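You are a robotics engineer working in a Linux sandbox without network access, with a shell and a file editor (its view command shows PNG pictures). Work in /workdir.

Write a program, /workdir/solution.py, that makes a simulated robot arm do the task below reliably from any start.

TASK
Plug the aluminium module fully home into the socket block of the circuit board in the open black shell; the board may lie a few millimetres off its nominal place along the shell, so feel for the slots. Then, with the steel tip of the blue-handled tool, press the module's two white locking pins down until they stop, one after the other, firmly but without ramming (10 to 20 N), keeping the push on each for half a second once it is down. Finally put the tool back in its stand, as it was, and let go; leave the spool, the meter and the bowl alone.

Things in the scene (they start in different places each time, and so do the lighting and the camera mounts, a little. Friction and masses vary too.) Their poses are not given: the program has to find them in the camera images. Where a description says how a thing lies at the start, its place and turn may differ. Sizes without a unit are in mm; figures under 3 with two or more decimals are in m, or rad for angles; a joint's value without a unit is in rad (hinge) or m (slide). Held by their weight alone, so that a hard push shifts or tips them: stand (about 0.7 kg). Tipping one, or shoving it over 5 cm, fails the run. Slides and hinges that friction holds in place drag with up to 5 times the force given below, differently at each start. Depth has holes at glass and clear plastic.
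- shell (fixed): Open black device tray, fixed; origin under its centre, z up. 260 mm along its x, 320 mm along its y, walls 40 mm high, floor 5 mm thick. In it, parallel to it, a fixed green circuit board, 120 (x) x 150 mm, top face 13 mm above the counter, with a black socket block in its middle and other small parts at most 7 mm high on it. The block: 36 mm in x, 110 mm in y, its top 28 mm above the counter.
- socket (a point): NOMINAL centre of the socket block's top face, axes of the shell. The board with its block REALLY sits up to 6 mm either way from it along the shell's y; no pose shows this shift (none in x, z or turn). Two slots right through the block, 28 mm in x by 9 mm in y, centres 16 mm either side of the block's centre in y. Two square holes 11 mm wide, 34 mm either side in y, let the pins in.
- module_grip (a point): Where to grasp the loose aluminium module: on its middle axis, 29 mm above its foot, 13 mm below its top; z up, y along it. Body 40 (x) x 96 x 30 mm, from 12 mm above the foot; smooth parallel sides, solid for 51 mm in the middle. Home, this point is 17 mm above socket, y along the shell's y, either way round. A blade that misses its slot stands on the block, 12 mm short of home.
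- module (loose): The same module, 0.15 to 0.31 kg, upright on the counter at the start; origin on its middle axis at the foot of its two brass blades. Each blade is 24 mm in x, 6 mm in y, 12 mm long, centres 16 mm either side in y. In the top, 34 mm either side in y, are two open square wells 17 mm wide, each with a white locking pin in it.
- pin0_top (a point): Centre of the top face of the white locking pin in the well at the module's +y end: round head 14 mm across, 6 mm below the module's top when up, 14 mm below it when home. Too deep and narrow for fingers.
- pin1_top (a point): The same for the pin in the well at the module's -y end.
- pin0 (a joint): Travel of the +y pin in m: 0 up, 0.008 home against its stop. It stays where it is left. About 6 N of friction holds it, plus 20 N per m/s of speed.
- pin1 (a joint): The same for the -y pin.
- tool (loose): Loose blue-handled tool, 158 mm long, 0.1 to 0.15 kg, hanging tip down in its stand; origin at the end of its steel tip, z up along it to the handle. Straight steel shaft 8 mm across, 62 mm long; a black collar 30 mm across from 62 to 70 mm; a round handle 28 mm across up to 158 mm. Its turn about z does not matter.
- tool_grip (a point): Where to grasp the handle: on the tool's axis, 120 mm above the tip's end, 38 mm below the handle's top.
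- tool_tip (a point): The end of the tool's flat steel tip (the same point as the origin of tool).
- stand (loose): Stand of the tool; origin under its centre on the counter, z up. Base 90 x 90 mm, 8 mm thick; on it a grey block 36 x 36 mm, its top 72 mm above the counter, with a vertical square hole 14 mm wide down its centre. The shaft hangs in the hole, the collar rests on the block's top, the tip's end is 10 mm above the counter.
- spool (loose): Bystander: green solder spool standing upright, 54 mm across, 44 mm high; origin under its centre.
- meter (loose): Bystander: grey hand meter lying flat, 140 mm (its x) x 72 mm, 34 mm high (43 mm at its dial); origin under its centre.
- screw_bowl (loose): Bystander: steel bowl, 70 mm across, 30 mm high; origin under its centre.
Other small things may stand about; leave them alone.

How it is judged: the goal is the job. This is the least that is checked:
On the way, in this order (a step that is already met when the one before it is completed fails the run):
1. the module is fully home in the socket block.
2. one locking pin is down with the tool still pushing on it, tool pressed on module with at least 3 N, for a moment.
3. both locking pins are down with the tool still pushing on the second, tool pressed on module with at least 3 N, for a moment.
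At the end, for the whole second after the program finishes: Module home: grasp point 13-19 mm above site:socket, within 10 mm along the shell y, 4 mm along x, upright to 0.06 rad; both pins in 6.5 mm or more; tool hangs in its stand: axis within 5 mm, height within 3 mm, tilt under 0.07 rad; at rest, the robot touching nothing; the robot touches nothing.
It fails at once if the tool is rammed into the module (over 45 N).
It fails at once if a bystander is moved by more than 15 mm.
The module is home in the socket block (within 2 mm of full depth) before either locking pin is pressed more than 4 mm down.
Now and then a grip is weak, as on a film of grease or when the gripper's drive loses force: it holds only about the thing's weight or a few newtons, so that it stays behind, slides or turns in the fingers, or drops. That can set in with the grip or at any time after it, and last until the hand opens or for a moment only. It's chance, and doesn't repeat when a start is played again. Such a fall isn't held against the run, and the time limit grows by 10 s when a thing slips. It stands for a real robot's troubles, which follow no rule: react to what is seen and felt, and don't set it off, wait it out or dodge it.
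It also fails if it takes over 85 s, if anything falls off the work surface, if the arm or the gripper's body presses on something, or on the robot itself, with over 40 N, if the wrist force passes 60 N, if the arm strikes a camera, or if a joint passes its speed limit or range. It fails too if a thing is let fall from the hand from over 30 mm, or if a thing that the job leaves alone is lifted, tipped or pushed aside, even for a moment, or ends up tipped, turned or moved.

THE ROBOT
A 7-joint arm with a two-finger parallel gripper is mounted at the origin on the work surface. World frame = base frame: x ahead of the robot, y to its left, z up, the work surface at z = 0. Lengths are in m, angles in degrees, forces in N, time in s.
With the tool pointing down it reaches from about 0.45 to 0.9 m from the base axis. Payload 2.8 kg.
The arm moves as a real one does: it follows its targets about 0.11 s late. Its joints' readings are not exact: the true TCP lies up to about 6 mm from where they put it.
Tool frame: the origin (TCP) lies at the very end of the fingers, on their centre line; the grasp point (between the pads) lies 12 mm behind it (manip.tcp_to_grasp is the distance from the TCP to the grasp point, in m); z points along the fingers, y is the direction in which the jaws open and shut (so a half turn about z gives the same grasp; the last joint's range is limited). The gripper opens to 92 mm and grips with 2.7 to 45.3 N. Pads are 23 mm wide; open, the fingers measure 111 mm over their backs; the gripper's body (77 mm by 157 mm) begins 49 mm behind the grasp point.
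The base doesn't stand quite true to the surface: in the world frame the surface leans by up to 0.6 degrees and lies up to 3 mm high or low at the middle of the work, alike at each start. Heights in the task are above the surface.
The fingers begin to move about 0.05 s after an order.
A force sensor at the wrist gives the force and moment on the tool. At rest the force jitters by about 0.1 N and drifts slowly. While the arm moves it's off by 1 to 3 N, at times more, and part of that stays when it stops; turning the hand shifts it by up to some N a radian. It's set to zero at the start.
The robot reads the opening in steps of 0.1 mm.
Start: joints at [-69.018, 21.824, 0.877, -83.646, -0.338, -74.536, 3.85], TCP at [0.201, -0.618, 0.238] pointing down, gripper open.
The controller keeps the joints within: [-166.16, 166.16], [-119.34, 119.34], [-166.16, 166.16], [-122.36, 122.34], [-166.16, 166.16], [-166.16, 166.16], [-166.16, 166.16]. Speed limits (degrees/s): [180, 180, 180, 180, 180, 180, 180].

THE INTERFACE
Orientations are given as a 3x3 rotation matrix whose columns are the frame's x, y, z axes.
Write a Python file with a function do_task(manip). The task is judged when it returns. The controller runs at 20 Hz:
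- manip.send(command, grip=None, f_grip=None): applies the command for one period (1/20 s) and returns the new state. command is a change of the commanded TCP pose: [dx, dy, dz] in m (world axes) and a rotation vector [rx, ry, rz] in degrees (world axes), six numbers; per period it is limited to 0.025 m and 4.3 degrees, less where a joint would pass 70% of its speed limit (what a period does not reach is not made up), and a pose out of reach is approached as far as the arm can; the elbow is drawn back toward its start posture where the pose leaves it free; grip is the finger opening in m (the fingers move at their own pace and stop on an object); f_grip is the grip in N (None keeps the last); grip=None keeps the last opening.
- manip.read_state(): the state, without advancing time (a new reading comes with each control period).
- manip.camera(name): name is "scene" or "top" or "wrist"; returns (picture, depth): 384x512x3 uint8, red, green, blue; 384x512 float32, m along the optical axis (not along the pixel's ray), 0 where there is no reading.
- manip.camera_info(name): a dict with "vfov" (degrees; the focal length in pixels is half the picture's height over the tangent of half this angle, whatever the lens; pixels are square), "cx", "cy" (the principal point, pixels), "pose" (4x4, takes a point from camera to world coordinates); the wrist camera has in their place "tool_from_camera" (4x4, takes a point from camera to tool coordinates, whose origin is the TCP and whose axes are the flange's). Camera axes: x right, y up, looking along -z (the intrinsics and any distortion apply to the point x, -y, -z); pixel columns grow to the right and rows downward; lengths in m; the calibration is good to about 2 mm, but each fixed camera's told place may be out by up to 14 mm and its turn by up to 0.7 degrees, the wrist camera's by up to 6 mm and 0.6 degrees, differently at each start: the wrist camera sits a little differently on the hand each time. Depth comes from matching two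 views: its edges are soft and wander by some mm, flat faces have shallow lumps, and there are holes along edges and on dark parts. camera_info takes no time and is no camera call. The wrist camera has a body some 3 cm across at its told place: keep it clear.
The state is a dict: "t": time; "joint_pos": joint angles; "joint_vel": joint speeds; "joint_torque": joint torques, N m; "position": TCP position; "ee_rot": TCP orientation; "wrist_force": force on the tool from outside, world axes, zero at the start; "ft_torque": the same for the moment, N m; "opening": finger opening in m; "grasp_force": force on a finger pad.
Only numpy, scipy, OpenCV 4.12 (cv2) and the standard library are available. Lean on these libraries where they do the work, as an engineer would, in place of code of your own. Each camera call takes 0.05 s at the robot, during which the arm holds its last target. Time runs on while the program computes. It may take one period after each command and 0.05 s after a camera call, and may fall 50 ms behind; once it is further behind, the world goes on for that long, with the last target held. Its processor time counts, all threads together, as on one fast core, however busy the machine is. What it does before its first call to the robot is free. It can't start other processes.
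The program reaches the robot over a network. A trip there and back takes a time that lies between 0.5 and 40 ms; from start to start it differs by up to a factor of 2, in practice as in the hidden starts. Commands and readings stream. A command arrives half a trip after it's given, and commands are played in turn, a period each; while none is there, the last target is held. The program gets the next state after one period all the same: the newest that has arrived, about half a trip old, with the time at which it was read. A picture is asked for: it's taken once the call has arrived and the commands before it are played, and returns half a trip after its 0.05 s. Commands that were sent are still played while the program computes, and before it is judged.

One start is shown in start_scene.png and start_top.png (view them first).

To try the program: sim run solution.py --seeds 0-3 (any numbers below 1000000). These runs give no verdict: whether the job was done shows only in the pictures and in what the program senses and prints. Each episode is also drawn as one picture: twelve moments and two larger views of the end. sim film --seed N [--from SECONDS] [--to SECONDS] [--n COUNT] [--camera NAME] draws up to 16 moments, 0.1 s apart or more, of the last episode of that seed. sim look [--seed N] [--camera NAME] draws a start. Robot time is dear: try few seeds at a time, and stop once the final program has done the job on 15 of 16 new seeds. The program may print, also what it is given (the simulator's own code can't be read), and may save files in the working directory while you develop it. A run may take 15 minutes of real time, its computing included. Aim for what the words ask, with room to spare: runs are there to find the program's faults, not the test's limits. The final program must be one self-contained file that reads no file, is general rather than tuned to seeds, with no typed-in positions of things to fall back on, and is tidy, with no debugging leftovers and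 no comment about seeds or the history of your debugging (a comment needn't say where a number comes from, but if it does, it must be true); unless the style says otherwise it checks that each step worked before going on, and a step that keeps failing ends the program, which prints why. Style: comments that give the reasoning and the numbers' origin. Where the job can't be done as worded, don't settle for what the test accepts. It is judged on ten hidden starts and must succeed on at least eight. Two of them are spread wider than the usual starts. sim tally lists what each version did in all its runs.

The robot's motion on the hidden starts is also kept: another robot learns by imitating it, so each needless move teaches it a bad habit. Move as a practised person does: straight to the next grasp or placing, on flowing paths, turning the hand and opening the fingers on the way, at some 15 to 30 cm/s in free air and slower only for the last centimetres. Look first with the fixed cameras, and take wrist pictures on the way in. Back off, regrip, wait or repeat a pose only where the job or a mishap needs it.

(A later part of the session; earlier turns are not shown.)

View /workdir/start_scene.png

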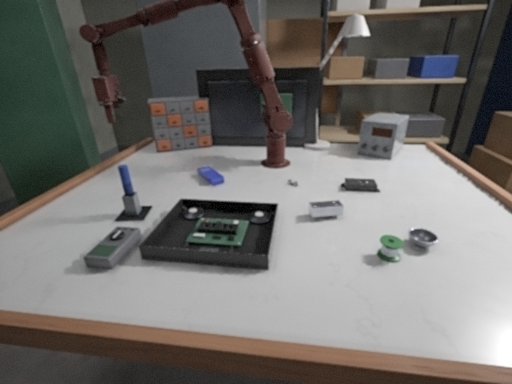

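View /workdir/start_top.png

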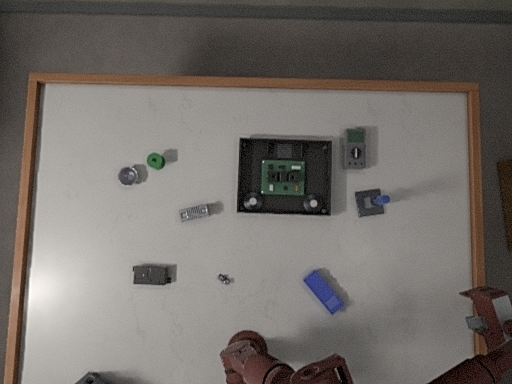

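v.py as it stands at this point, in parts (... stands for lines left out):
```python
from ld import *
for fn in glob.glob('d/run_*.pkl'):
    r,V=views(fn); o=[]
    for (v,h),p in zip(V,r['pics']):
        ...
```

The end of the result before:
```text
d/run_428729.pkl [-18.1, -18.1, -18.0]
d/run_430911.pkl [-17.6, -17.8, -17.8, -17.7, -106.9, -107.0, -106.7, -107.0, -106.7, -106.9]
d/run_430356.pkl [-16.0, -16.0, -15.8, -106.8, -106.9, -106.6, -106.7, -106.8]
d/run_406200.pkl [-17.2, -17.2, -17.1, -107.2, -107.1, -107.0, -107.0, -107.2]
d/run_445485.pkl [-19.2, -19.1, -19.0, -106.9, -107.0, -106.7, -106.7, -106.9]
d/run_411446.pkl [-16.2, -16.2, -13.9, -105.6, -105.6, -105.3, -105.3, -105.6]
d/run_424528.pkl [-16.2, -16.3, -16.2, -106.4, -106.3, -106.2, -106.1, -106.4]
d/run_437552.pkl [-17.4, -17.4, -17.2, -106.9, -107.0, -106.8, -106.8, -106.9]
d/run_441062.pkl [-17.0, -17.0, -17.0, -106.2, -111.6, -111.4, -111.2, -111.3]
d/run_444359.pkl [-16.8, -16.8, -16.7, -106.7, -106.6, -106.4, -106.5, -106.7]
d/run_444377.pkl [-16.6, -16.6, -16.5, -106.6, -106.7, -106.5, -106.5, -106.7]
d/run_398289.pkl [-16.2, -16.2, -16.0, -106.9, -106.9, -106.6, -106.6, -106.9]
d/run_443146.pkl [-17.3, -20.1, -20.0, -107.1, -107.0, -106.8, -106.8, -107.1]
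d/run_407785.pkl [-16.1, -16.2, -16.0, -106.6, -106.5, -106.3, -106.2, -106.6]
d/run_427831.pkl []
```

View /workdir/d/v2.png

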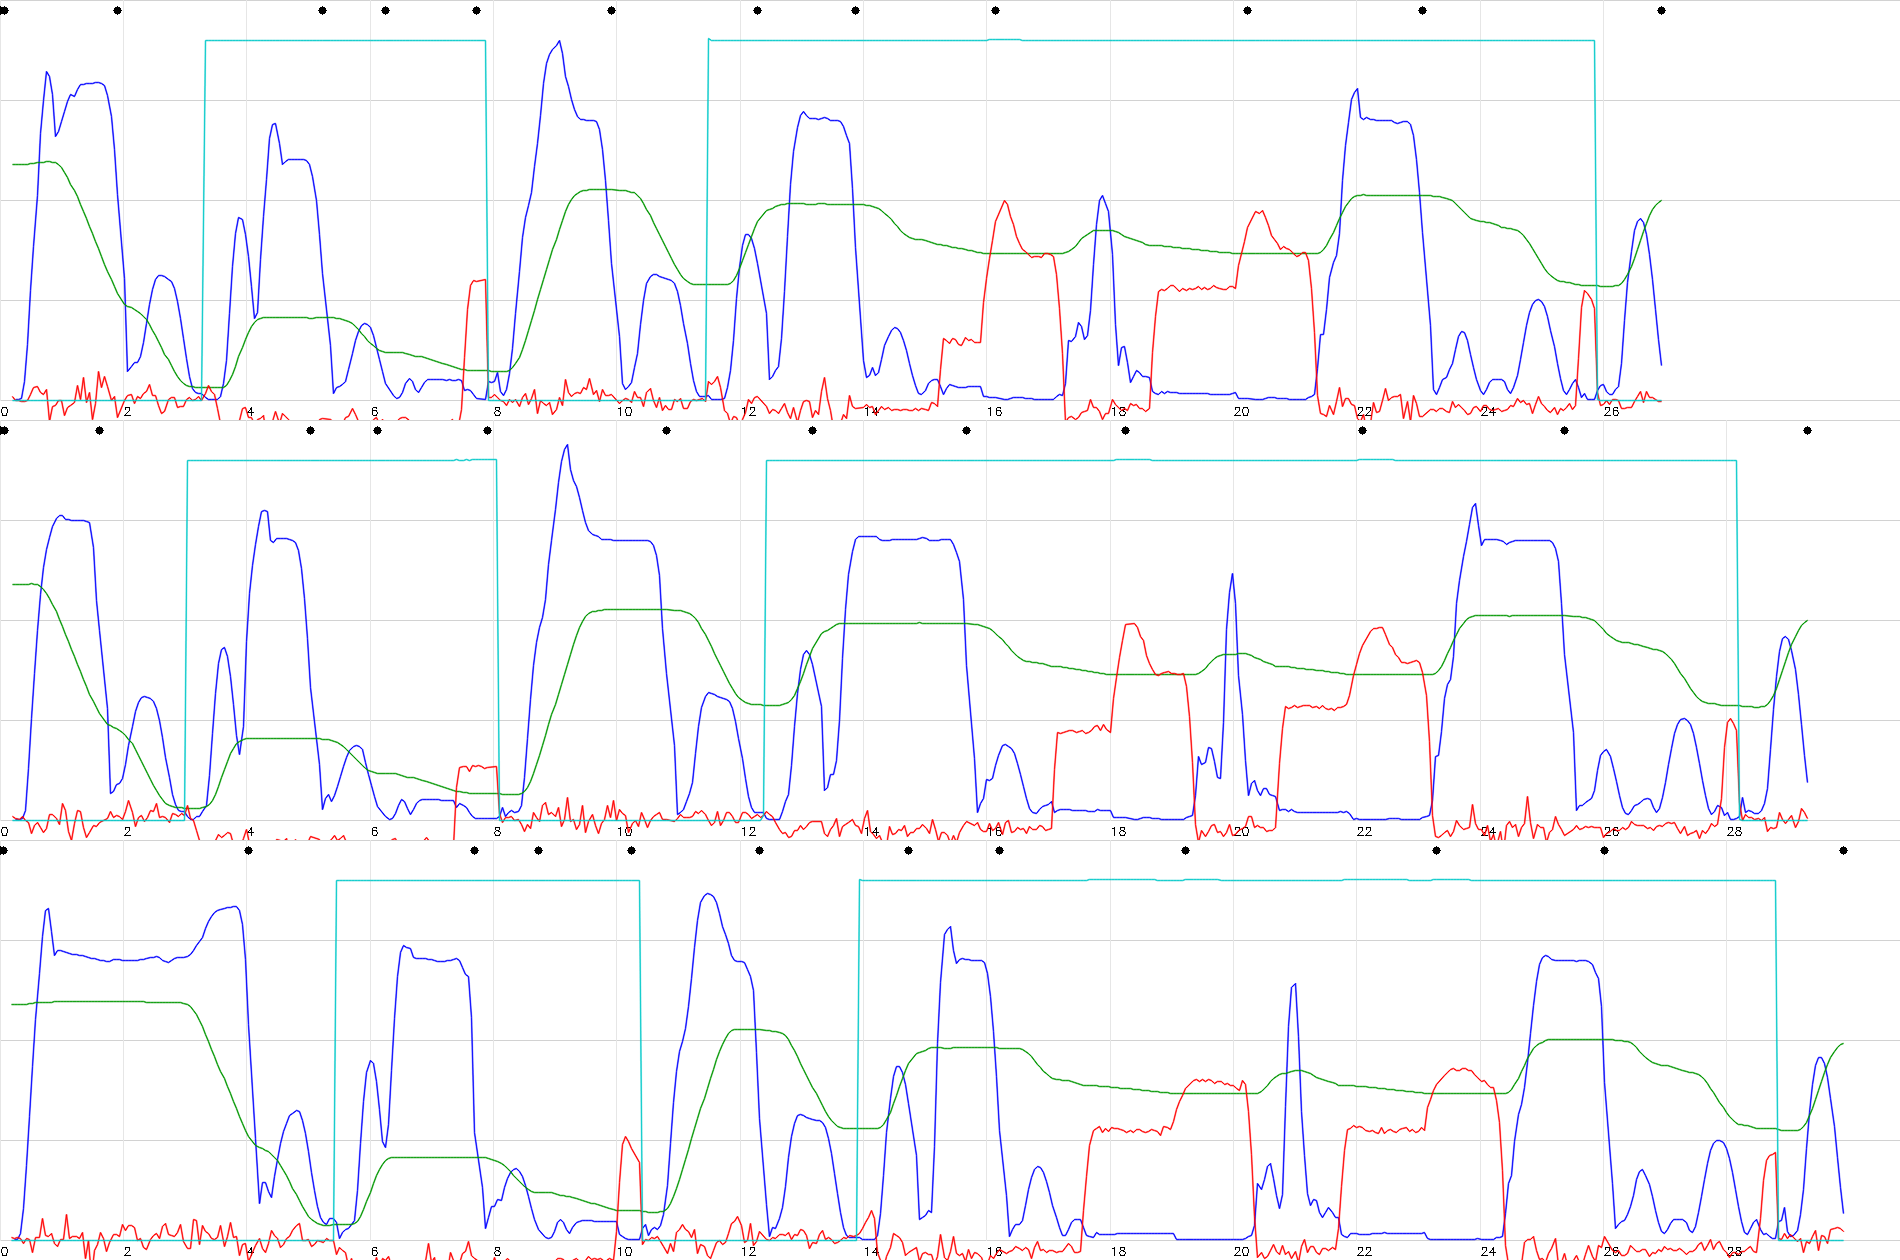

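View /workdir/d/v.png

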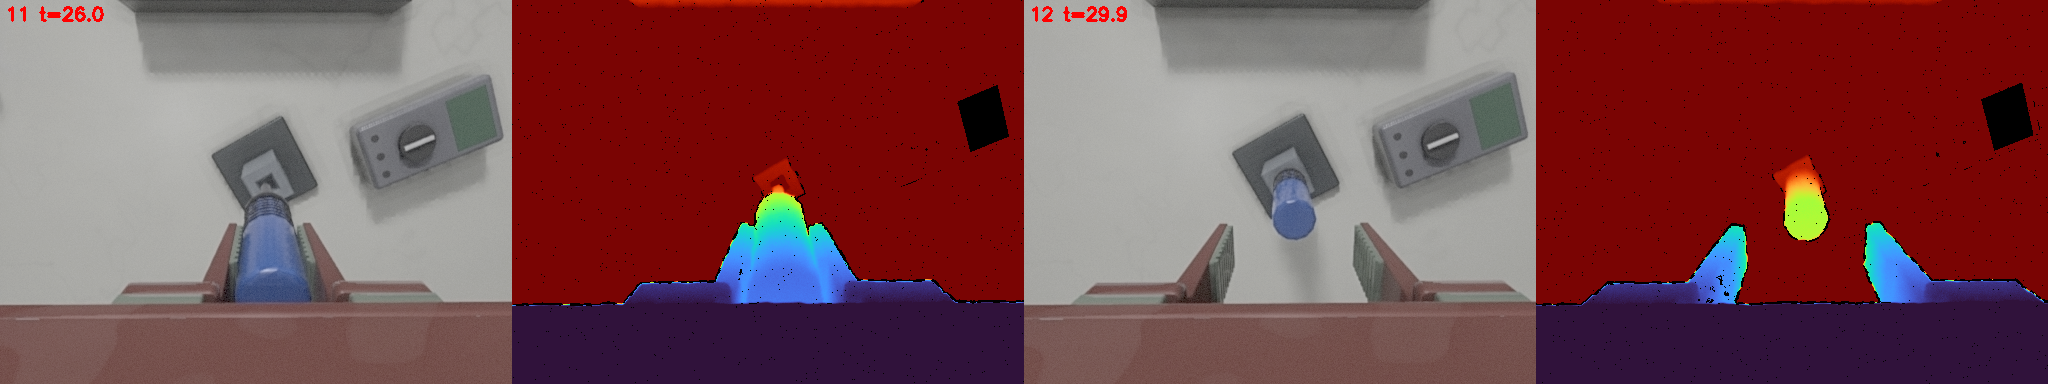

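```bash
cd /workdir; cat > a_head.py <<'E'
"""Plug the module into its socket, press both locking pins with the tool, put the tool back.

The top camera tells roughly where things are. Everything that needs millimetres is measured
with the wrist camera on the way in, the held thing and its target in the same picture, so that
errors of the camera's mount and of the joint readings cancel. The last millimetres are felt.
A step that goes wrong raises Mishap; the program then looks at how things stand and goes on
from there. Lengths are in m, angles in rad, forces in N, times in s.
"""
from collections import deque, namedtuple
from itertools import count, product

import cv2
import numpy as np
from scipy.optimize import least_squares
from scipy.spatial.transform import Rotation

cv2.setNumThreads(1)

# Sizes from the task description.
MODULE_SIZE = (0.096, 0.040)
MODULE_HEIGHT = 0.042
MODULE_GRIP_DEPTH = 0.013        # grasp point below the module's top
BLADE_LENGTH = 0.012
WELL_OFFSET = 0.034
PIN_UP, PIN_HOME = 0.006, 0.014  # pin head below the module's top
BOARD_SIZE = (0.150, 0.120)
BOARD_HEIGHT = 0.013
BLOCK_HEIGHT = 0.015             # above the board
TOOL_LENGTH = 0.158
TOOL_GRIP_DEPTH = 0.038          # grasp point below the handle's top
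HANDLE_LENGTH, HANDLE_RADIUS = 0.088, 0.014
SHAFT_LENGTH, SHAFT_RADIUS = 0.062, 0.004
STAND_SIZE = (0.036, 0.036)
STAND_HEIGHT = 0.072
TOOL_TOP = 0.168                 # above the counter, hanging in the stand

# The hand in the tool frame, measured with the wrist camera and averaged over a dozen mounts.
FINGER_FRONT = 0.0103            # x of the fingers' faces that look at the camera
PAD_STEP = -0.0400               # z of the ledge where each pad begins

UP = np.array([0.0, 0.0, 1.0])

# A rectangular top face: its centre, the heading of its long side, its normal.
Face = namedtuple("Face", "centre yaw normal", defaults=[UP])
# The module or the tool: its foot (between the blades' ends, or the tip) and its axis from there.
Part = namedtuple("Part", "foot axis")


class Mishap(Exception):
    """A step did not work; it may be tried again."""


def unit(vector):
    return vector / np.linalg.norm(vector)


def heading(yaw):
    return np.array([np.cos(yaw), np.sin(yaw), 0.0])


def bearing(point):
    return np.arctan2(point[1], point[0])


def flat_distance(a, b=(0, 0)):
    return np.linalg.norm(np.asarray(a)[..., :2] - np.asarray(b)[..., :2], axis=-1)


def nearest_like(angle, reference, period=np.pi):
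    """The angle, changed by whole periods so as to lie closest to `reference`."""
    return reference + (angle - reference + period / 2) % period - period / 2


def lean_of(axis):
    return np.arccos(np.clip(axis[2], -1, 1))


def tipping(axis):
    """The shortest rotation that takes UP to `axis`."""
    hinge = np.cross(UP, axis)
    return Rotation.from_rotvec(hinge * lean_of(axis) / max(np.linalg.norm(hinge), 1e-9)).as_matrix()


def pointing_down(yaw):
    """The tool frame with the fingers down and the wrist camera on the side of `yaw`."""
    return np.column_stack([heading(yaw), heading(yaw - np.pi / 2), -UP])


def flipped(rotation):
    """Tool frame to hand frame and back. The hand frame has z from the fingertips to the wrist."""
    return rotation * [1, -1, -1]


def transform(rotation, position):
    pose = np.eye(4)
    pose[:3, :3], pose[:3, 3] = rotation, position
    return pose


def apply(pose, point):
    return pose[:3, :3] @ point + pose[:3, 3]


E
python3 - <<'E'
s=open('b_see.py').read()
s=s.replace('Rect(','Face(')
s=s.replace('''def on_plane(xy, plane):
    return np.array([xy[0], xy[1], plane[0] * xy[0] + plane[1] * xy[1] + plane[2]])
''','''def on_plane(xy, plane):
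    return np.array([xy[0], xy[1], plane[0] * xy[0] + plane[1] * xy[1] + plane[2]])


def normal_of(plane):
    return unit(np.array([-plane[0], -plane[1], 1.0]))
''')
s=s.replace('''    Blur moves all edges in or out alike, so that margin is fitted too: one end and both long
    sides are then enough. Returns None if these are not there.
''','''    Blur moves all edges in or out alike, so that margin is fitted too. Returns None unless
    an end and a long side are seen and most of the points lie on the rectangle.
''')
s=s.replace('''    def sides(p):''','''    def outside(p):''').replace('''        return local, np.abs(local)''','''        return np.abs(local)''').replace('sides(p)[1].max(1)','outside(p).max(1)')
a=s.index('    local, off = sides(p)'); b=s.index('    return p[:2] / 1000')
s=s[:a]+'''    on_end, on_side = (np.abs(outside(p)) < 1.5).T
    if min(on_end.sum(), on_side.sum()) < 15 or np.mean(on_end | on_side) < 0.6:
        return None
'''+s[b:]
s=s.replace('''def find_module(view, guess, radius=0.10):
    """The module's top face in a wrist view, near `guess`; None if it is not there."""
    near = view.around(guess, radius) &''','''def find_module(view, guess):
    """The upright module's top face in a wrist view, near the point `guess`."""
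    near = view.around(guess, 0.10) &''')
s=s.replace("abs(size[1] - MODULE_SIZE[1]) > 0.01 or","abs(size[1] - MODULE_SIZE[1]) > 0.006 or")
s=s.replace('''            return Face(on_plane(fit[0], plane), fit[1])
    return None
''','''            return Face(on_plane(fit[0], plane), fit[1], normal_of(plane))
    return None


def find_fallen_module(view, counter):
    """The module anywhere in a wrist view, top up but perhaps leaning, as it may lie after a fall."""
    smooth = View(view.picture, cv2.medianBlur(view.depth, 5), view.rays, view.pose)
    normals = np.cross(cv2.Sobel(smooth.points, cv2.CV_32F, 1, 0, ksize=5),
                       cv2.Sobel(smooth.points, cv2.CV_32F, 0, 1, ksize=5))
    faces_up = np.abs(normals[..., 2]) > 0.75 * np.linalg.norm(normals, axis=2)
    raised = smooth.valid & (smooth.z > counter + 0.022) & (smooth.z < counter + 0.095)
    for patch in blobs(morph(faces_up & raised, cv2.MORPH_OPEN, 3), 700):
        plane = fit_plane(smooth.points[patch], (0.03, 0.008, 0.003, 0.0015))
        centre, size, _ = bounding_box(smooth.points[patch])
        if not (0.045 < size[0] < 0.11 and 0.02 < size[1] < 0.05):
            continue
        frame = transform(tipping(normal_of(plane)), on_plane(centre, plane))
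        level = view.in_frame(frame)
        face = find_module(level, np.zeros(3))
        if face and has_wells(level, face):
            return Face(apply(frame, face.centre), bearing(frame[:3, :3] @ heading(face.yaw)), frame[:3, 2])
    return None


def has_wells(view, face):
    """Tells the module's top from its other faces."""
    for side in (-1, 1):
        well = view.z[view.around(face.centre + side * WELL_OFFSET * heading(face.yaw), 0.005)]
        if len(well) < 10 or abs(face.centre[2] - np.median(well) - PIN_UP) > 0.003:
            return False
    return True
''',1)
s=s.replace("yaw = guess.yaw + half_turns_off(2 * (bounding_box(edge)[2] - guess.yaw)) / 2","yaw = nearest_like(bounding_box(edge)[2], guess.yaw, np.pi / 2)")
s=s.replace("reach = np.hypot(view.x, view.y)\n        self.work = view.valid & (view.x > 0) & (reach > 0.36) & (reach < 0.95) & (np.abs(view.z) < 0.25)",
"reach = np.hypot(view.x, view.y)\n        self.work = view.valid & (view.x > 0) & (reach > 0.33) & (reach < 1.0) & (np.abs(view.z) < 0.25)")
s=s.replace('''            return np.append(np.median(top[:, :2], axis=0), TOOL_TOP)
        return None
''','''            return np.append(np.median(top[:, :2], axis=0), TOOL_TOP)
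        return None

    def lying_handle(self):
        blue = self.work & (blueness(self.view) > 0.25) & (self.height < 0.11)
        return self.best_box(blobs(blue, 60), (HANDLE_LENGTH, 2 * HANDLE_RADIUS), 2 * HANDLE_RADIUS, 0.018)
''')
open('b_see.py','w').write(s)
E
cat > c_held.py <<'E'
def find_stand(view, guess):
    """The centre of the stand's top face, where the hole is, in a wrist view."""
    near = view.around(guess, 0.06) & (np.abs(view.z - guess[2]) < 0.012)
    if near.sum() < 400:
        return None
    level = np.percentile(view.z[near], 60)
    top = morph(near & (np.abs(view.z - level) < 0.003), cv2.MORPH_CLOSE, 3)
    hidden = morph(view.valid & (view.z > level + 0.008), cv2.MORPH_DILATE, 9)
    for patch in blobs(morph(top, cv2.MORPH_OPEN, 3), 300):
        centre, _, yaw = bounding_box(view.cast(patch, level * UP))
        edge = view.cast(outline(patch, hidden), level * UP)
        edge = edge[flat_distance(edge, centre) > 0.013]  # not the hole's rim
        for turn in (0, np.pi / 4):
            fit = fit_rectangle(edge, STAND_SIZE, centre, yaw + turn)
            if fit:
                return np.append(fit[0], level)
    return None


def held_module(view):
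    """The module in the hand's frame, from the end of its top face that the camera sees."""
    inside = view.valid & (np.abs(view.y) < 0.026) & (view.z > -0.012) & (view.z < 0.05) & (view.x < 0.075)
    middle = inside & (np.abs(view.y) < 0.017)
    if (middle & (view.x > 0)).sum() < 1500:
        return None
    plane = fit_plane(view.points[middle & (view.x > 0)], (0.015, 0.008, 0.004, 0.002, 0.001))
    top = morph(inside & (np.abs(view.above(plane)) < 0.005), cv2.MORPH_CLOSE, 3)
    for patch in blobs(morph(top, cv2.MORPH_OPEN, 5), 1500):
        edge = view.cast(outline(patch, np.zeros_like(top)), plane)
        edge = edge[edge[:, 0] > FINGER_FRONT + 0.005]
        if len(edge) < 40:
            continue
        frame = transform(tipping(normal_of(plane)), plane[2] * UP)
        edge = (edge - frame[:3, 3]) @ frame[:3, :3]
        fit = fit_rectangle(edge, MODULE_SIZE, (np.percentile(edge[:, 0], 90) - MODULE_SIZE[0] / 2, 0.0), 0.0)
        if fit:
            centre = apply(frame, np.append(fit[0], 0.0))
            # The ribbed middle stands a little proud of the ends, so it alone gives the tilt.
            ribs = top & middle & view.around(centre, 0.023)
            axis = normal_of(fit_plane(view.points[ribs], (0.015, 0.004, 0.002)) if ribs.sum() > 1000 else plane)
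            return Part(centre - MODULE_HEIGHT * axis, axis)
    return None


def fit_axis(points, radii, origin, axis):
    """The line from which the points lie at their given distances, and the median misfit."""
    frame = tipping(axis)

    def line(p):  # p: mm and 0.01 rad
        return origin + frame[:, :2] @ p[:2] / 1000, unit(frame @ [p[2], p[3], 100.0])

    def misfit(p):
        through, direction = line(p)
        return 1000 * (np.linalg.norm(np.cross(points - through, direction), axis=1) - radii)

    fit = least_squares(misfit, np.zeros(4), loss="soft_l1", f_scale=0.3, max_nfev=20, xtol=1e-4)
    return *line(fit.x), np.median(np.abs(fit.fun)) / 1000


def fit_tool(view, handle, expected_axis=None):
    """The tool in any pose, from the points of its handle; None if they are not such a cylinder."""
    def thinned(points):
        return points[::len(points) // 400 + 1].astype(float)

    eye, middle = view.pose[:3, 3], handle.mean(0)
    axis = np.linalg.svd(thinned(handle) - middle, full_matrices=False)[2][0]
    low, high = np.percentile(handle @ axis, [1, 99])
    flank = thinned(handle[(handle @ axis > low + 0.008) & (handle @ axis < high - 0.008)])
    if len(flank) < 50 or high - low > HANDLE_LENGTH + 0.012:
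        return None
    behind = unit(np.cross(axis, np.cross(middle - eye, axis)))
    origin, axis, misfit = fit_axis(flank, HANDLE_RADIUS, flank.mean(0) + 0.8 * HANDLE_RADIUS * behind, axis)
    if misfit > 0.0012:
        return None
    near = view.points[view.around(origin, TOOL_LENGTH)][::2]

    def shaft_points(up):
        below = np.percentile((handle - origin) @ up, 1) - (near - origin) @ up
        beside = near[(below > 0.018) & (below < 0.085)]
        return beside[np.linalg.norm(np.cross(beside - origin, up), axis=1) < SHAFT_RADIUS + 0.003]

    if expected_axis is not None:
        axis = axis * np.sign(axis @ expected_axis)
    elif abs(axis[2]) > 0.6:
        axis = axis * np.sign(axis[2])
    else:
        axis = max(axis, -axis, key=lambda up: len(shaft_points(up)))
    foot = origin + (np.percentile((handle - origin) @ axis, 98) - TOOL_LENGTH) * axis
    # Seen along its length the collar hides the shaft. Seen from the side the shaft shows the tip
    # directly, while the hand may hide the handle's top.
    if unit(eye - foot) @ axis < 0.85:
        shaft = thinned(shaft_points(axis))
        if len(shaft) > 40 and np.ptp(shaft @ axis) > 0.04:
            radii = np.repeat([HANDLE_RADIUS, SHAFT_RADIUS], [len(flank), len(shaft)])
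            origin, axis, _ = fit_axis(np.vstack([flank, shaft]), radii, origin, axis)
            foot = origin + np.percentile((shaft - origin) @ axis, 1) * axis
    return Part(foot, axis)


def held_tool(view, expected_axis):
    """The tool in the hand's frame."""
    between = view.around((0, 0), 0.08) & (np.abs(view.y) < 0.018) & (np.abs(view.z) < 0.075)
    handle = morph(between & (blueness(view) > 0.2), cv2.MORPH_OPEN, 3)
    return fit_tool(view, view.points[handle], expected_axis) if handle.sum() > 600 else None


def find_fallen_tool(view):
    blue = morph(view.valid & (blueness(view) > 0.2), cv2.MORPH_OPEN, 3)
    for patch in blobs(morph(blue, cv2.MORPH_CLOSE, 5), 400):
        tool = fit_tool(view, view.points[patch][blue[patch]])
        if tool:
            return tool
    return None


def obstacles(view, hand, centre):
    """The points of a wrist view near `centre`, without those of the hand itself."""
    points = view.points[::2, ::2][view.around(centre, 0.18)[::2, ::2]]
    return points[(points - hand[:3, 3]) @ hand[:3, 2] < -0.01]


def hits(points, position, rotation, opening):
    """How many of the points lie in the fingers, the gripper's body or the camera at that pose."""
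    x, y, z = ((points - position) @ flipped(rotation)).T
    out = np.abs(y) - opening / 2
    fingers = (np.abs(x) < 0.0135) & (z > -0.002) & (out > -0.001) & (out < 0.012 + 0.15 * z)
    body = (np.abs(x) < 0.042) & (np.abs(y) < 0.082) & (z > 0.056)
    camera = (x > 0) & (x < 0.095) & (np.abs(y) < 0.03) & (z > 0.115)
    return np.count_nonzero(fingers | body | camera)


E
cat > d_move.py <<'E'
# ---------------------------------------------------------------- moving

PERIOD = 0.05
LAG = 0.115                      # from a command to its reading, measured
CRUISE = 0.26
TURN_RATE = np.radians(72)       # the controller allows 86 degrees/s
RAMP = 0.45                      # time to top speed; harder starts throw the arm some mm off its line
INNER_REACH = 0.50               # keeps paths clear of the 0.45 m limit
WRIST_RANGE = np.radians(150)    # of the last joint's 166 degrees
GRIP_FORCE = 45.0
BUMP_FORCE = 26.0                # above any force wanted on a free move, below the 40 N allowed
# Measured, the arm yields 1 mm for 2 to 4 N. With its lag that gives some 10 N on a touch at
# FEEL_SPEED, 3 N too much when a pin meets its stop at PUSH_SPEED, and a steady loop at these gains.
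FEEL_SPEED, PUSH_SPEED = 0.02, 0.008
FORCE_GAIN, SIDE_GAIN = 0.0012, 0.001  # m/s per N


class Stroke:
    """A straight move and turn with soft ends. Strokes that overlap in time add up to a curve."""

    def __init__(self, shift, speed=CRUISE, spin=0.0, tilt=(0.0, 0.0, 0.0)):
        self.shift, self.spin, self.tilt = shift, spin, np.array(tilt)
        flat_out = max(np.linalg.norm(shift) / speed, np.hypot(spin, np.linalg.norm(tilt)) / TURN_RATE)
        self.duration = flat_out + RAMP if flat_out > RAMP else max(2 * np.sqrt(flat_out * RAMP), 2 * PERIOD)
        self.bow = np.zeros(3)
        self.start = 0.0

    def progress(self, time):
        ramp = min(RAMP, self.duration / 2)

        def run(t):
            rising = np.clip(t, 0, ramp)
            return (rising - ramp / np.pi * np.sin(np.pi * rising / ramp)) / 2 + np.maximum(t - ramp, 0)

        t = time - self.start
        return (run(t) - run(t - self.duration + ramp)) / (self.duration - ramp)

    def offset(self, time):
        s = np.asarray(self.progress(time))[..., None]
        return s * self.shift + 4 * s * (1 - s) * self.bow

    def turn(self, time):
        s = self.progress(time)
        return (Rotation.from_rotvec(s * self.spin * UP) * Rotation.from_rotvec(s * self.tilt)).as_matrix()


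def hand_yaw(position, rotation):
    """The hand's heading. The last joint is centred where it equals the arm's bearing."""
    return nearest_like(np.arctan2(rotation[0, 1], -rotation[1, 1]), bearing(position), 2 * np.pi)


class Arm:
    """Plays strokes on the robot, in the frame of its own readings, and takes pictures."""

    def __init__(self, manip):
        self.manip = manip
        self.state = manip.read_state()
        self.clock = 0.0         # time played so far; it stands still during a picture
        self.strokes = []
        # Where the unfinished strokes start from. The robot starts out told to point straight down.
        self.anchor = self.position, pointing_down(hand_yaw(self.position, self.rotation))
        self.sent = self.anchor
        self.trail = deque([(self.state["t"], self.position)], maxlen=14)
        self.turns = deque([0.0], maxlen=7)
        self.drift = np.zeros(3)
        self.grip = None
        self.held_width = None   # the opening on the thing in the hand
        self.forces = deque([self.force], maxlen=8)
        self.tare = self.force
        wrist, top = manip.camera_info("wrist"), manip.camera_info("top")
        self.mount, self.rays = np.array(wrist["tool_from_camera"]), pixel_rays(wrist)
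        self.top_pose, self.top_rays = np.array(top["pose"]), pixel_rays(top)

    position = property(lambda self: np.array(self.state["position"]))
    rotation = property(lambda self: np.array(self.state["ee_rot"]))
    force = property(lambda self: np.array(self.state["wrist_force"]))
    opening = property(lambda self: self.state["opening"])
    grip_is_weak = property(lambda self: self.state["grasp_force"] < GRIP_FORCE / 2)
    end = property(lambda self: max([self.clock] + [s.start + s.duration for s in self.strokes]))
    goal = property(lambda self: self.pose_at(self.end)[0])
    yaw = property(lambda self: hand_yaw(*self.pose_at(self.end)))

    def pose_at(self, time):
        position, rotation = self.anchor
        for stroke in self.strokes:
            position, rotation = position + stroke.offset(time), stroke.turn(time) @ rotation
        return position, rotation

    def nearest_yaw(self, target, yaw=None):
        """The heading at `target` that takes least turning: any, or one along `yaw`, either way round."""
        centre = bearing(target)
        if yaw is None:
            return np.clip(self.yaw, centre - WRIST_RANGE, centre + WRIST_RANGE)
        options = nearest_like(yaw, centre) + np.pi * np.arange(-1, 2)
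        options = options[np.abs(options - centre) <= WRIST_RANGE]
        return options[np.argmin(np.abs(options - self.yaw))]

    # ---- playing

    def step(self, nudge=(0, 0, 0), free=True):
        """One period. `free` says that the hand is not meant to be bearing on anything."""
        self.clock += PERIOD
        self.anchor = self.anchor[0] + nudge, self.anchor[1]
        position, rotation = self.pose_at(self.clock)
        if self.clock >= self.end:
            self.anchor, self.strokes = (position, rotation), []
        aim = position - self.drift
        turn = Rotation.from_matrix(rotation @ self.sent[1].T).as_rotvec(degrees=True)
        self.state = self.manip.send(np.append(aim - self.sent[0], turn), grip=self.grip, f_grip=GRIP_FORCE)
        self.trail.extend([(self.state["t"] - PERIOD, self.sent[0]), (self.state["t"], aim)])
        self.turns.append(np.linalg.norm(turn))
        self.forces.append(self.force)
        self.sent = aim, rotation
        if free and np.linalg.norm(self.force) > BUMP_FORCE:
            self.anchor, self.strokes = (self.position, rotation), []
            self.step(free=False)
            raise Mishap("the hand bumped into something")
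        if free and np.linalg.norm(self.force) < 5.0:
            self.learn_drift()
        if self.held_width and self.opening < self.held_width - 0.004:
            self.held_width = None
            raise Mishap("it slipped out of the fingers")

    def learn_drift(self):
        """Commands are changes, so a standing offset between them and the readings has to be learnt.

        That is done mostly while the hand is slow, where an inexact LAG does not matter.
        """
        times, aims = map(np.array, zip(*self.trail))
        times = np.maximum.accumulate(times)
        due = np.array([np.interp(self.state["t"] - LAG, times, aims[:, i]) for i in range(3)])
        speed = np.linalg.norm(aims[-1] - aims[0]) / max(times[-1] - times[0], PERIOD)
        self.drift += 0.12 / (1 + (speed / 0.07) ** 2) * (self.position - due - self.drift)
        # A turn that a joint limit has cut short is made up once the hand has stopped turning.
        missing = Rotation.from_matrix(self.rotation @ self.sent[1].T).as_rotvec()
        if sum(self.turns) < 0.2 and np.linalg.norm(missing) > 0.025:
            share = min(1.0, 0.05 / np.linalg.norm(missing))
            self.sent = self.sent[0], Rotation.from_rotvec(share * missing).as_matrix() @ self.sent[1]

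    def play(self, short_by=0.0, carrying=False):
        """Play the strokes, up to `short_by` before their end."""
        until = self.end - short_by
        while self.clock < until - 1e-6:
            was_firm = not self.grip_is_weak
            self.step()
            if carrying and was_firm and self.grip_is_weak and self.opening > self.held_width - 0.001:
                raise Mishap("the grip gave way")

    def halt(self):
        """Drop the planned strokes and come to rest."""
        position, rotation = self.pose_at(self.clock)
        last_shift = position - self.pose_at(self.clock - PERIOD)[0]
        self.anchor, self.strokes = (position, rotation), []
        for share in (0.7, 0.4, 0.15, 0, 0, 0):
            self.step(share * last_shift, free=False)

    # ---- planning

    def add(self, stroke, delay=0.0):
        stroke.start = self.clock + delay
        self.strokes.append(stroke)

    def stroke_to(self, position, rotation, speed):
        """A stroke from the present goal, turning the way round that the last joint allows."""
        start, before = self.pose_at(self.end)
        if rotation is None:
            return Stroke(position - start, speed)
        spin = hand_yaw(position, rotation) - hand_yaw(start, before)
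        tilt = Rotation.from_rotvec(-spin * UP) * Rotation.from_matrix(rotation @ before.T)
        return Stroke(position - start, speed, spin, tilt.as_rotvec())

    def move(self, position, rotation=None, speed=CRUISE):
        self.add(self.stroke_to(position, rotation, speed))

    def rise_to(self, height):
        self.move(np.append(self.goal[:2], max(height, self.goal[2])), speed=0.17)
        self.play()

    def travel(self, target, rotation, floor, slack, lift_speed=0.17):
        """Plan up, across and down as one curve, and return the time left when the crossing starts.

        Further than `slack` from both ends the TCP stays above floor(path).
        """
        start = self.goal
        across = self.stroke_to(np.append(target[:2], start[2]), rotation, CRUISE)
        middle = (start + target) * [0.5, 0.5, 0]
        least_reach = min(INNER_REACH, flat_distance(start), flat_distance(target))
        across.bow = middle * max(0.0, least_reach / flat_distance(middle) - 1)
        times = np.linspace(0, across.duration, 60)
        path = start + across.offset(times)
        under_way = np.minimum(flat_distance(path, start), flat_distance(path, target)) > slack
        need = np.where(under_way, floor(path), -1.0)
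        top = max(start[2], target[2], need.max())
        rise, sink = Stroke((top - start[2]) * UP, lift_speed), Stroke((target[2] - top) * UP, 0.14)
        wait = next(d for d in count(0, PERIOD)
                    if np.all(start[2] + rise.offset(times + d)[:, 2] >= need - 0.001))
        late = next(d for d in count(max(0.0, across.duration + 0.1 - sink.duration), PERIOD)
                    if np.all(top + sink.offset(times - d)[:, 2] >= need - 0.001))
        self.add(rise)
        self.add(across, wait)
        self.add(sink, wait + late)
        return self.end - across.start

    # ---- gripping and feeling

    def close_on(self, width):
        """Grip, and check that the fingers have stopped on something of that width."""
        self.grip = width - 0.015
        for tick in range(24):
            last = self.opening
            self.step(free=False)
            if tick > 2 and abs(self.opening - last) < 0.0003:
                break
        if abs(self.opening - width) > 0.004:
            raise Mishap(f"the fingers closed to {self.opening * 1000:.0f} mm, not {width * 1000:.0f}")
        self.held_width = self.opening

    def let_go(self, opening):
        """Open, while taking back what the arm has been sprung by its push."""
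        self.held_width, self.grip = None, opening
        self.add(Stroke(max(0.0, self.position[2] - self.goal[2]) * UP, 0.05))
        for _ in range(12):
            self.step(free=False)
            if self.opening > opening - 0.008:
                break

    def zero_force(self):
        """The sensor's offset wanders by some N, so it is taken anew just before each contact."""
        self.tare = np.median(self.forces, axis=0)

    def push_step(self, force, speed=FEEL_SPEED, slide=None):
        """One period of pushing down with `force`, sliding as told or else yielding sideways."""
        load = self.force - self.tare
        touching = load[2] > 2.0
        if touching:
            speed = np.clip(FORCE_GAIN * (force - load[2]), -FEEL_SPEED, PUSH_SPEED)
        if slide is None:
            slide = SIDE_GAIN * touching * load * [1, 1, 0]
        self.step((slide - speed * UP) * PERIOD, free=False)
        return self.force[2] - self.tare[2]

    def push(self, force, lowest, speed=FEEL_SPEED):
        """Go down until something bears `force` (True), or the TCP gets to `lowest` (False)."""
        heights = deque(maxlen=5)
        for _ in range(200):
            load = self.push_step(force, speed)
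            heights.append(self.position[2])
            if heights[-1] < lowest:
                break
            if load > max(force - 2.0, 2.0) and len(heights) == 5 and heights[0] - heights[-1] < 0.0003:
                return True
        return False

    def feel_around(self, offsets):
        """Slide through the offsets under a light push; True as soon as the held thing drops in."""
        start, level = self.goal, self.position[2]
        for offset in offsets:
            while flat_distance(self.goal, start + offset) > 0.0005:
                self.push_step(3.5, PUSH_SPEED, 0.012 * unit((start + offset - self.goal) * [1, 1, 0]))
                if self.position[2] < level - 0.0025:
                    self.move(np.append(self.position[:2], self.goal[2]))
                    return True
        return False

    # ---- cameras

    def calibrate(self):
        self.mount = calibrated_mount(View(*self.manip.camera("wrist"), self.rays, self.mount), self.mount)

    def survey(self):
        picture, depth = self.manip.camera("top")
        return Survey(View(picture, cv2.medianBlur(depth, 3), self.top_rays, self.top_pose))

    def look(self):
        """A wrist view in world coordinates, and the hand's frame when it was taken."""
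        before = self.manip.read_state()
        picture, depth = self.manip.camera("wrist")
        after = self.manip.read_state()
        # The picture is taken one period before the reading that comes back with it.
        s = np.clip(1 - PERIOD / max(after["t"] - before["t"], 1e-3), 0, 1)
        position = (1 - s) * np.array(before["position"]) + s * np.array(after["position"])
        rotation = Rotation.from_matrix([before["ee_rot"], after["ee_rot"]]).mean([1 - s, s]).as_matrix()
        view = View(picture, depth, self.rays, transform(rotation, position) @ self.mount)
        return view, transform(flipped(rotation), position)


E
cat > e_job.py <<'E'
# ---------------------------------------------------------------- the job

MODULE_OPENING, TOOL_OPENING = 0.066, 0.060  # 13 and 16 mm to spare on each side
CLEAR_HEIGHT = 0.062             # over the spool's 44 mm, with room for a load that slides
TIP_HOVER = 0.028                # the tip comes in this high, in case the tool has slid unnoticed
LOOK_AHEAD = 0.27                # pictures are taken this long before a curve ends, as the hand slows
# 17 N keeps the push within 10 to 20 N. More is used only on a pin that this does not move,
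# and stays below the 45 N that count as ramming.
PRESS_FORCES = (17.0, 23.0, 29.0, 35.0)
HOLD_FORCE, HOLD_TIME = 15.5, 0.55
TRIES = 6


def required(found, what):
    if found is None:
        raise Mishap(f"cannot see {what}")
    return found


def hand_pose(held, yaw, foot):
    """TCP position and rotation that stand the held thing upright with its foot at `foot`."""
    hand = flipped(pointing_down(yaw))
    if lean_of(held.axis) > 0.025:  # less is within the camera's and the counter's own tilt
        hand = tipping(hand @ held.axis).T @ hand
    return foot - hand @ held.foot, flipped(hand)


class Job:
    def __init__(self, manip):
        self.arm = Arm(manip)
        self.pad_depth = manip.tcp_to_grasp
        self.board = self.module = None      # Face
        self.tool_top = self.hole = None     # points over the stand
        self.held = None                     # Part, in the hand's frame
        self.counter = 0.0                   # its height in the robot's readings
        self.pins_up = [-1, 1]               # sides of the module, along its heading
        self.regrip = False

    def run(self):
        self.arm.calibrate()
        self.persist(self.find_things, lambda: None)
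        self.persist(self.plug_module, self.recover_module)
        self.persist(self.lock_pins, self.recover_tool)

    def persist(self, step, recover):
        """Do a step; after a mishap stop, put things right and take the step up again."""
        for attempt in range(TRIES):
            try:
                if attempt:
                    self.arm.halt()
                    recover()
                return step()
            except Mishap as why:
                if attempt == TRIES - 1:
                    raise
                print(f"{self.arm.state['t']:.1f} s: {why}")

    def find_things(self):
        survey = self.arm.survey()
        self.board = required(survey.board(), "the board")
        self.module = required(survey.module(), "the module")
        self.tool_top = required(survey.tool_top(), "the tool")

    def floor(self, height, hanging=0.0):
        """Lowest TCP height along a path: `height`, and over the tool where it stands in the way."""
        def lowest(path):
            in_way = flat_distance(path, self.tool_top) < 0.13  # half the hand's width and a margin
            return np.where(in_way, max(height, TOOL_TOP + 0.03 + hanging), height)
        return lowest

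    def search(self, in_wrist_view, in_survey):
        """Look for a lost thing below the hand, then from higher up, then with the top camera."""
        arm = self.arm
        arm.grip = MODULE_OPENING
        for height in (0.12, 0.24):
            arm.rise_to(height)
            found = in_wrist_view(arm.look()[0])
            if found:
                return found
        place = in_survey(arm.survey())
        if place is None:
            return None
        arm.travel(np.append(place.centre[:2], 0.21), pointing_down(arm.nearest_yaw(place.centre)),
                   self.floor(0.21), 0.01)
        arm.play()
        return in_wrist_view(arm.look()[0])

    # ---- the module

    def plug_module(self):
        if not self.arm.held_width:
            self.pick_module()
        self.carry_module()
        self.seat_module()

    def pick_module(self):
        arm = self.arm
        arm.grip = MODULE_OPENING
        over = self.module.centre + 0.045 * UP
        arm.travel(over, pointing_down(arm.nearest_yaw(over, self.module.yaw)), self.floor(over[2]), 0.01)
        arm.play(LOOK_AHEAD)
        view, hand = arm.look()
        self.module = required(find_module(view, self.module.centre) or find_fallen_module(view, self.counter),
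                               "the module")
        normal = self.module.normal if lean_of(self.module.normal) > 0.05 else UP
        rotation = tipping(normal) @ pointing_down(nearest_like(self.module.yaw, arm.yaw))
        grasp = self.module.centre - (MODULE_GRIP_DEPTH + self.pad_depth) * normal
        # Next to something else the fingers open less, and shift along the module's solid middle.
        points = obstacles(view, hand, grasp)
        for arm.grip, shift in product((MODULE_OPENING, 0.054, 0.047), (0.0, 0.012, -0.012)):
            position = grasp + shift * rotation[:, 0]
            if hits(points, position, rotation, arm.grip) < 8:
                break
        else:
            raise Mishap("there is no room for the fingers beside the module")
        roomy = arm.grip == MODULE_OPENING and normal is UP
        if not roomy:
            arm.move(position + 0.035 * normal, rotation, speed=0.1)
            arm.play()
        arm.move(position, rotation, speed=0.12 if roomy else 0.04)
        arm.play()
        arm.close_on(MODULE_SIZE[1])
        self.held = Part((MODULE_GRIP_DEPTH + self.pad_depth - MODULE_HEIGHT) * UP - [shift, 0, 0], UP)

    def carry_module(self):
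        arm = self.arm
        over = np.append(self.board.centre[:2], self.counter + CLEAR_HEIGHT)
        position, rotation = hand_pose(self.held, arm.nearest_yaw(over, self.board.yaw), over)
        arm.travel(position, rotation, self.floor(position[2], position[2] - over[2]), 0.008)
        arm.play(LOOK_AHEAD, carrying=True)

    def see_module(self):
        """Measure the module in the hand; returns the view and where its foot is."""
        view, hand = self.arm.look()
        self.held = required(held_module(view.in_frame(hand)), "the module in the hand")
        return view, apply(hand, self.held.foot)

    def seat_module(self):
        arm, gap = self.arm, 0.006
        # The first picture brings the blades over the slots, the second takes out what is left.
        for short_by in (0.15, 0.1):
            self.board = required(find_board(self.see_module()[0], self.board), "the board")
            block = self.board.centre + BLOCK_HEIGHT * UP
            arm.move(*hand_pose(self.held, nearest_like(self.board.yaw, arm.yaw), block + gap * UP), speed=0.07)
            arm.play(short_by)
        arm.zero_force()
        home = arm.goal[2] - gap - BLADE_LENGTH
        arm.push(9.0, home - 0.003)
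        if arm.position[2] > home + BLADE_LENGTH / 2:
            # The blades stand on the block. Sweep along it, then also 3 mm to either side.
            along = heading(self.board.yaw)
            sweeps = [(3, 0), (-3, 0), (7, 0), (-7, 0), (-7, 3), (7, 3), (7, -3), (-7, -3)]
            if arm.feel_around([(a * along + b * np.cross(UP, along)) / 1000 for a, b in sweeps]):
                arm.push(9.0, home - 0.003)
        view, foot = self.see_module()
        board = find_board(view, self.board) or self.board
        short = foot[2] - (board.centre[2] + BLOCK_HEIGHT - BLADE_LENGTH)
        self.module = Face(foot + MODULE_HEIGHT * UP, self.board.yaw)
        arm.let_go(MODULE_OPENING)
        if short > 0.0015:
            raise Mishap(f"the module stands {short * 1000:.1f} mm short of home")

    def recover_module(self):
        """Go on with a module that is still held, unless it can be set back for a better grip."""
        arm = self.arm
        if arm.held_width:
            before = self.held
            _, foot = self.see_module()
            poor = arm.grip_is_weak or np.linalg.norm(self.held.foot - before.foot) > 0.008
            if not poor or flat_distance(foot, self.module.centre) > 0.015:
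                return
            drop = foot[2] - (self.module.centre[2] - MODULE_HEIGHT)
            arm.move(arm.goal - max(0.0, drop - 0.002) * UP, speed=0.1)
            arm.play()
            arm.let_go(MODULE_OPENING)
        self.module = required(self.search(lambda view: find_fallen_module(view, self.counter), Survey.module),
                               "the module with its top up")

    # ---- the tool

    def lock_pins(self):
        arm = self.arm
        if self.pins_up:
            if not arm.held_width:
                self.pick_tool()
            self.carry_tool()
            self.press_pins()
        if arm.held_width:
            self.return_tool()
        self.look_at_tool(0.0)
        if abs(self.tool_top[2] - self.hole[2] - (TOOL_TOP - STAND_HEIGHT)) > 0.003:
            raise Mishap("the tool does not hang fully in its stand")

    def look_at_tool(self, short_by):
        arm = self.arm
        over = self.tool_top + 0.035 * UP
        arm.travel(over, pointing_down(arm.nearest_yaw(over)), self.floor(CLEAR_HEIGHT + 0.015), 0.005)
        arm.play(short_by)
        self.tool_top = required(find_tool_top(arm.look()[0], self.tool_top), "the tool in its stand")

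    def pick_tool(self):
        arm = self.arm
        self.look_at_tool(LOOK_AHEAD)
        self.hole = self.tool_top - (TOOL_TOP - STAND_HEIGHT) * UP
        arm.grip = TOOL_OPENING
        arm.move(self.tool_top - (TOOL_GRIP_DEPTH + self.pad_depth) * UP, speed=0.12)
        arm.play()
        arm.close_on(2 * HANDLE_RADIUS)
        self.held = self.as_gripped = Part((TOOL_GRIP_DEPTH + self.pad_depth - TOOL_LENGTH) * UP, UP)
        self.regrip = False

    def see_tool(self):
        """Measure the tool in the hand; returns the view and where its tip is."""
        view, hand = self.arm.look()
        self.held = required(held_tool(view.in_frame(hand), self.held.axis), "the tool in the hand")
        return view, apply(hand, self.held.foot)

    def check_grip(self):
        """The tool must sit well enough in the fingers to press with."""
        if np.linalg.norm(self.held.foot - self.as_gripped.foot) > 0.012:
            self.regrip = True
            raise Mishap("the tool has moved in the fingers")

    def well(self, side):
        return self.module.centre + side * WELL_OFFSET * heading(self.module.yaw)

    def carry_tip(self, target, yaw, tip_floor, slack, lift_speed):
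        position, rotation = hand_pose(self.held, yaw, target)
        return self.arm.travel(position, rotation, lambda path: tip_floor(path) + position[2] - target[2],
                               slack, lift_speed)

    def carry_tool(self):
        arm = self.arm
        yaw = arm.nearest_yaw(self.module.centre, self.module.yaw)
        # The pin away from the camera comes first: over it the tool leaves the whole module in view.
        self.pins_up.sort(key=lambda side: side * np.cos(self.module.yaw - yaw))
        crossing = self.carry_tip(self.well(self.pins_up[0]) + TIP_HOVER * UP, yaw,
                                  lambda path: self.hole[2] + 0.018, 0.001, 0.16)
        # A tool that had slid on the lift would drag the stand along, so look before moving off.
        arm.play(crossing, carrying=True)
        self.see_tool()
        self.check_grip()
        arm.play(LOOK_AHEAD, carrying=True)
        view, _ = self.see_tool()
        self.check_grip()
        face = find_module(view, self.module.centre)
        if face:
            self.module = Face(face.centre, nearest_like(face.yaw, self.module.yaw))

    def press_pins(self):
        arm = self.arm
        arm.move(*hand_pose(self.held, arm.yaw, self.well(self.pins_up[0])), speed=0.07)
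        while True:
            self.press_pin()
            self.pins_up.pop(0)
            if not self.pins_up:
                return
            self.check_grip()
            self.carry_tip(self.well(self.pins_up[0]), arm.yaw, lambda path: self.module.centre[2] + 0.009,
                           0.002, 0.1)

    def press_pin(self):
        """Push until the tip stalls, see from its depth in the well that the pin is home, and hold."""
        arm = self.arm
        home = arm.goal[2] - PIN_HOME
        arm.play(0.1)
        arm.zero_force()
        for force in PRESS_FORCES:
            if not arm.push(force, home - 0.005):
                self.regrip = True
                raise Mishap("the tool slides through the fingers")
            view, tip = self.see_tool()
            rim = view.around(self.module.centre, 0.05) & (np.abs(view.z - self.module.centre[2]) < 0.003)
            depth = (np.median(view.z[rim]) if rim.sum() > 100 else self.module.centre[2]) - tip[2]
            if depth < PIN_UP / 2:
                raise Mishap("the tip missed the well")
            if depth > PIN_HOME - 0.0015:
                if min(arm.push_step(HOLD_FORCE) for _ in range(round(HOLD_TIME / PERIOD))) > 10.0:
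                    return
                self.regrip = True
                raise Mishap("the push on the pin gave way")
        raise Mishap("a pin will not go down")

    def return_tool(self):
        arm, gap = self.arm, 0.004
        yaw = arm.nearest_yaw(self.hole)
        if lean_of(self.held.axis) > 0.3:
            # The hand has to lean; across the arm's bearing that leaves the wrist within reach.
            yaw = bearing(self.hole) + np.copysign(np.pi / 2, arm.yaw - bearing(arm.goal))
        over = self.hole + TIP_HOVER * UP
        self.carry_tip(over, yaw, lambda path: np.where(flat_distance(path, over) < 0.1, over[2],
                                                        self.module.centre[2] + 0.012), 0.002, 0.12)
        arm.play(LOOK_AHEAD, carrying=True)
        for _ in range(2):
            seen = find_stand(self.see_tool()[0], self.hole)
            self.hole = self.hole if seen is None else seen
            position, rotation = hand_pose(self.held, yaw, self.hole + gap * UP)
            if flat_distance(position, arm.goal) < 0.008:
                break
            # Too far off to come in on a slant.
            arm.move(position + 0.015 * UP, rotation, speed=0.1)
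            arm.play()
        arm.move(position, rotation, speed=0.07)
        arm.play(0.15)
        arm.zero_force()
        if arm.push(3.0, position[2] - gap - 0.002):
            spiral = [0.0007 * turn * heading(turn) for turn in np.arange(3, 14, 0.7)]
            if not arm.feel_around(spiral):
                raise Mishap("the tip does not find the stand's hole")
        self.hang_tool(position[2] - gap - SHAFT_LENGTH)

    def hang_tool(self, home):
        """With the tip in the hole, go down until the collar rests, near TCP height `home`, and let go."""
        arm = self.arm
        arm.move(np.append(arm.goal[:2], min(arm.goal[2], home + 0.003)), speed=0.1)
        arm.play(0.1)
        arm.zero_force()
        arm.push(3.0, home - 0.003, speed=0.01)
        arm.let_go(TOOL_OPENING)
        self.tool_top = self.hole + (TOOL_TOP - STAND_HEIGHT) * UP
        if lean_of(self.held.axis) > 0.1:
            arm.move(arm.goal - 0.06 * arm.rotation[:, 2], speed=0.12)
            arm.play()

    def recover_tool(self):
        """Go on with a tool that is still held well; otherwise get it back into its stand."""
        arm = self.arm
        if not arm.held_width:
            return self.fetch_tool()
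        _, tip = self.see_tool()
        self.regrip |= arm.grip_is_weak or np.linalg.norm(self.held.foot - self.as_gripped.foot) > 0.012
        if self.regrip and flat_distance(tip, self.hole) < 0.005 and tip[2] < self.hole[2]:
            self.hang_tool(arm.position[2] - (tip[2] - self.hole[2] + SHAFT_LENGTH))
        elif self.regrip:
            self.return_tool()

    def fetch_tool(self):
        """Find the tool. If it has fallen, take it with a leaning hand and hang it in its stand."""
        arm = self.arm
        arm.grip = TOOL_OPENING
        arm.rise_to(TOOL_TOP + 0.04)
        if find_tool_top(arm.look()[0], self.tool_top) is not None:
            return
        tool = required(self.search(find_fallen_tool, Survey.lying_handle), "the tool")
        if flat_distance(tool.foot, self.tool_top) < 0.015 and lean_of(tool.axis) < 0.15:
            return
        # Plan from straight above, then look again on the line of approach: leaning changes
        # the joints' errors.
        over = np.append((tool.foot + 0.09 * tool.axis)[:2], 0.19)
        arm.travel(over, pointing_down(self.fallen_grasp_yaw(tool)), self.floor(over[2]), 0.01)
        arm.play()
        view, hand = arm.look()
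        tool = find_fallen_tool(view) or tool
        position, rotation, arm.grip = self.fallen_grasp(tool, obstacles(view, hand, over))
        arm.move(position - 0.06 * rotation[:, 2], rotation, speed=0.15)
        arm.play()
        seen = find_fallen_tool(arm.look()[0])
        if seen and seen.axis @ tool.axis > 0.95:
            miss = seen.foot + 0.1 * seen.axis - position
            planned = tool.foot + 0.1 * tool.axis - position
            shift = miss - planned
            position = position + shift - (shift @ tool.axis) * tool.axis
        arm.move(position - 0.03 * rotation[:, 2], speed=0.1)
        arm.play(0.15)
        arm.move(position, speed=0.04)
        arm.play()
        arm.close_on(2 * HANDLE_RADIUS)
        hand = flipped(rotation)
        self.held = Part(hand.T @ (tool.foot - position), hand.T @ tool.axis)
        self.regrip = True
        arm.rise_to(0.22)
        self.see_tool()
        self.return_tool()

    @staticmethod
    def fallen_grasp_yaw(tool):
        """Jaws across the handle, the camera on the tip's side."""
        centre = bearing(tool.foot + 0.12 * tool.axis)
        reach = np.radians(158)
        return np.clip(nearest_like(bearing(-tool.axis), centre, 2 * np.pi), centre - reach, centre + reach)

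    def fallen_grasp(self, tool, points):
        """The clearest grasp of a fallen tool: TCP position, rotation and opening.

        The more the fingers point towards the tip now, the less the hand must lean at the stand.
        """
        points = points[np.linalg.norm(np.cross(points - tool.foot, tool.axis), axis=1) > HANDLE_RADIUS + 0.003]
        yaw, grasps = self.fallen_grasp_yaw(tool), []
        for pitch, along, opening in product(np.radians([40, 30, 20, 10]), (0.12, 0.105, 0.135), (0.054, 0.042)):
            rotation = Rotation.from_rotvec(min(pitch, lean_of(tool.axis)) * heading(yaw - np.pi / 2))
            rotation = rotation.as_matrix() @ pointing_down(yaw)
            position = tool.foot + along * tool.axis + 0.004 * rotation[:, 2]  # pads clear of the ground
            wrist_reach = flat_distance(position - 0.27 * rotation[:, 2])
            cost = hits(points, position, rotation, opening) + 2000 * max(0, 0.47 - wrist_reach, wrist_reach - 0.86)
            grasps.append((cost + 0.3 * len(grasps), position, rotation, opening))
        return min(grasps, key=lambda grasp: grasp[0])[1:]


def do_task(manip):
    try:
        Job(manip).run()
    except Mishap as why:
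        print(f"Giving up: {why}")
E
cat >> rec.py <<'E'
_push = Arm.push
def _p(s, force, lowest, speed=FEEL_SPEED):
    r = _push(s, force, lowest, speed); _ev.append("push%.0f %s over-lowest %.1f t%.1f" % (force, r, (s.position[2]-lowest)*1e3, s.state["t"])); return r
Arm.push = _p
_ev = []
_t2 = do_task
def do_task(m):
    _t2(m); print(" | ".join(_ev))
E
sh mk.sh; python3 -m pyflakes solution.py 2>/dev/null; cat > v.py <<'E'
from ld import *
for fn in sorted(glob.glob('d/run_*.pkl')):
    r,V=views(fn); o=[]
    for i,((v,h),p) in enumerate(zip(V,r['pics'])):
        if h is None: continue
        t=time.process_time()
        if p[2]['grasp_force']<1:
            if i==2: 
                f=find_fallen_module(v,0.); g=find_module(v,f.centre) if f else None
                o.append(('fall',f and ((f.centre-g.centre)*1e3).round(1).tolist(),round(lean_of(f.normal),3).item() if f else None,round(time.process_time()-t,3)))
            continue
        if p[2]['opening']>.035: o.append((held_module(v.in_frame(h)).foot*1e3).round(1).tolist())
        else:
            k=held_tool(v.in_frame(h),UP); o.append((k.foot*1e3).round(1).tolist()); tt=time.process_time()-t
    if len(V)>10:
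        v,h=V[-2]; print('  stand',find_stand(v,np.append(h[:2,3],.07))-apply(h,k.foot),round(tt,3))
    print(fn,o)
E
python3 v.py
```

```text
Traceback (most recent call last):
  File "/workdir/v.py", line 9, in <module>
    f=find_fallen_module(v,0.); g=find_module(v,f.centre) if f else None
  File "<string>", line 328, in find_fallen_module
  File "<string>", line 191, in bounding_box
AttributeError: module 'cv2' has no attribute 'minAreaFace'
```

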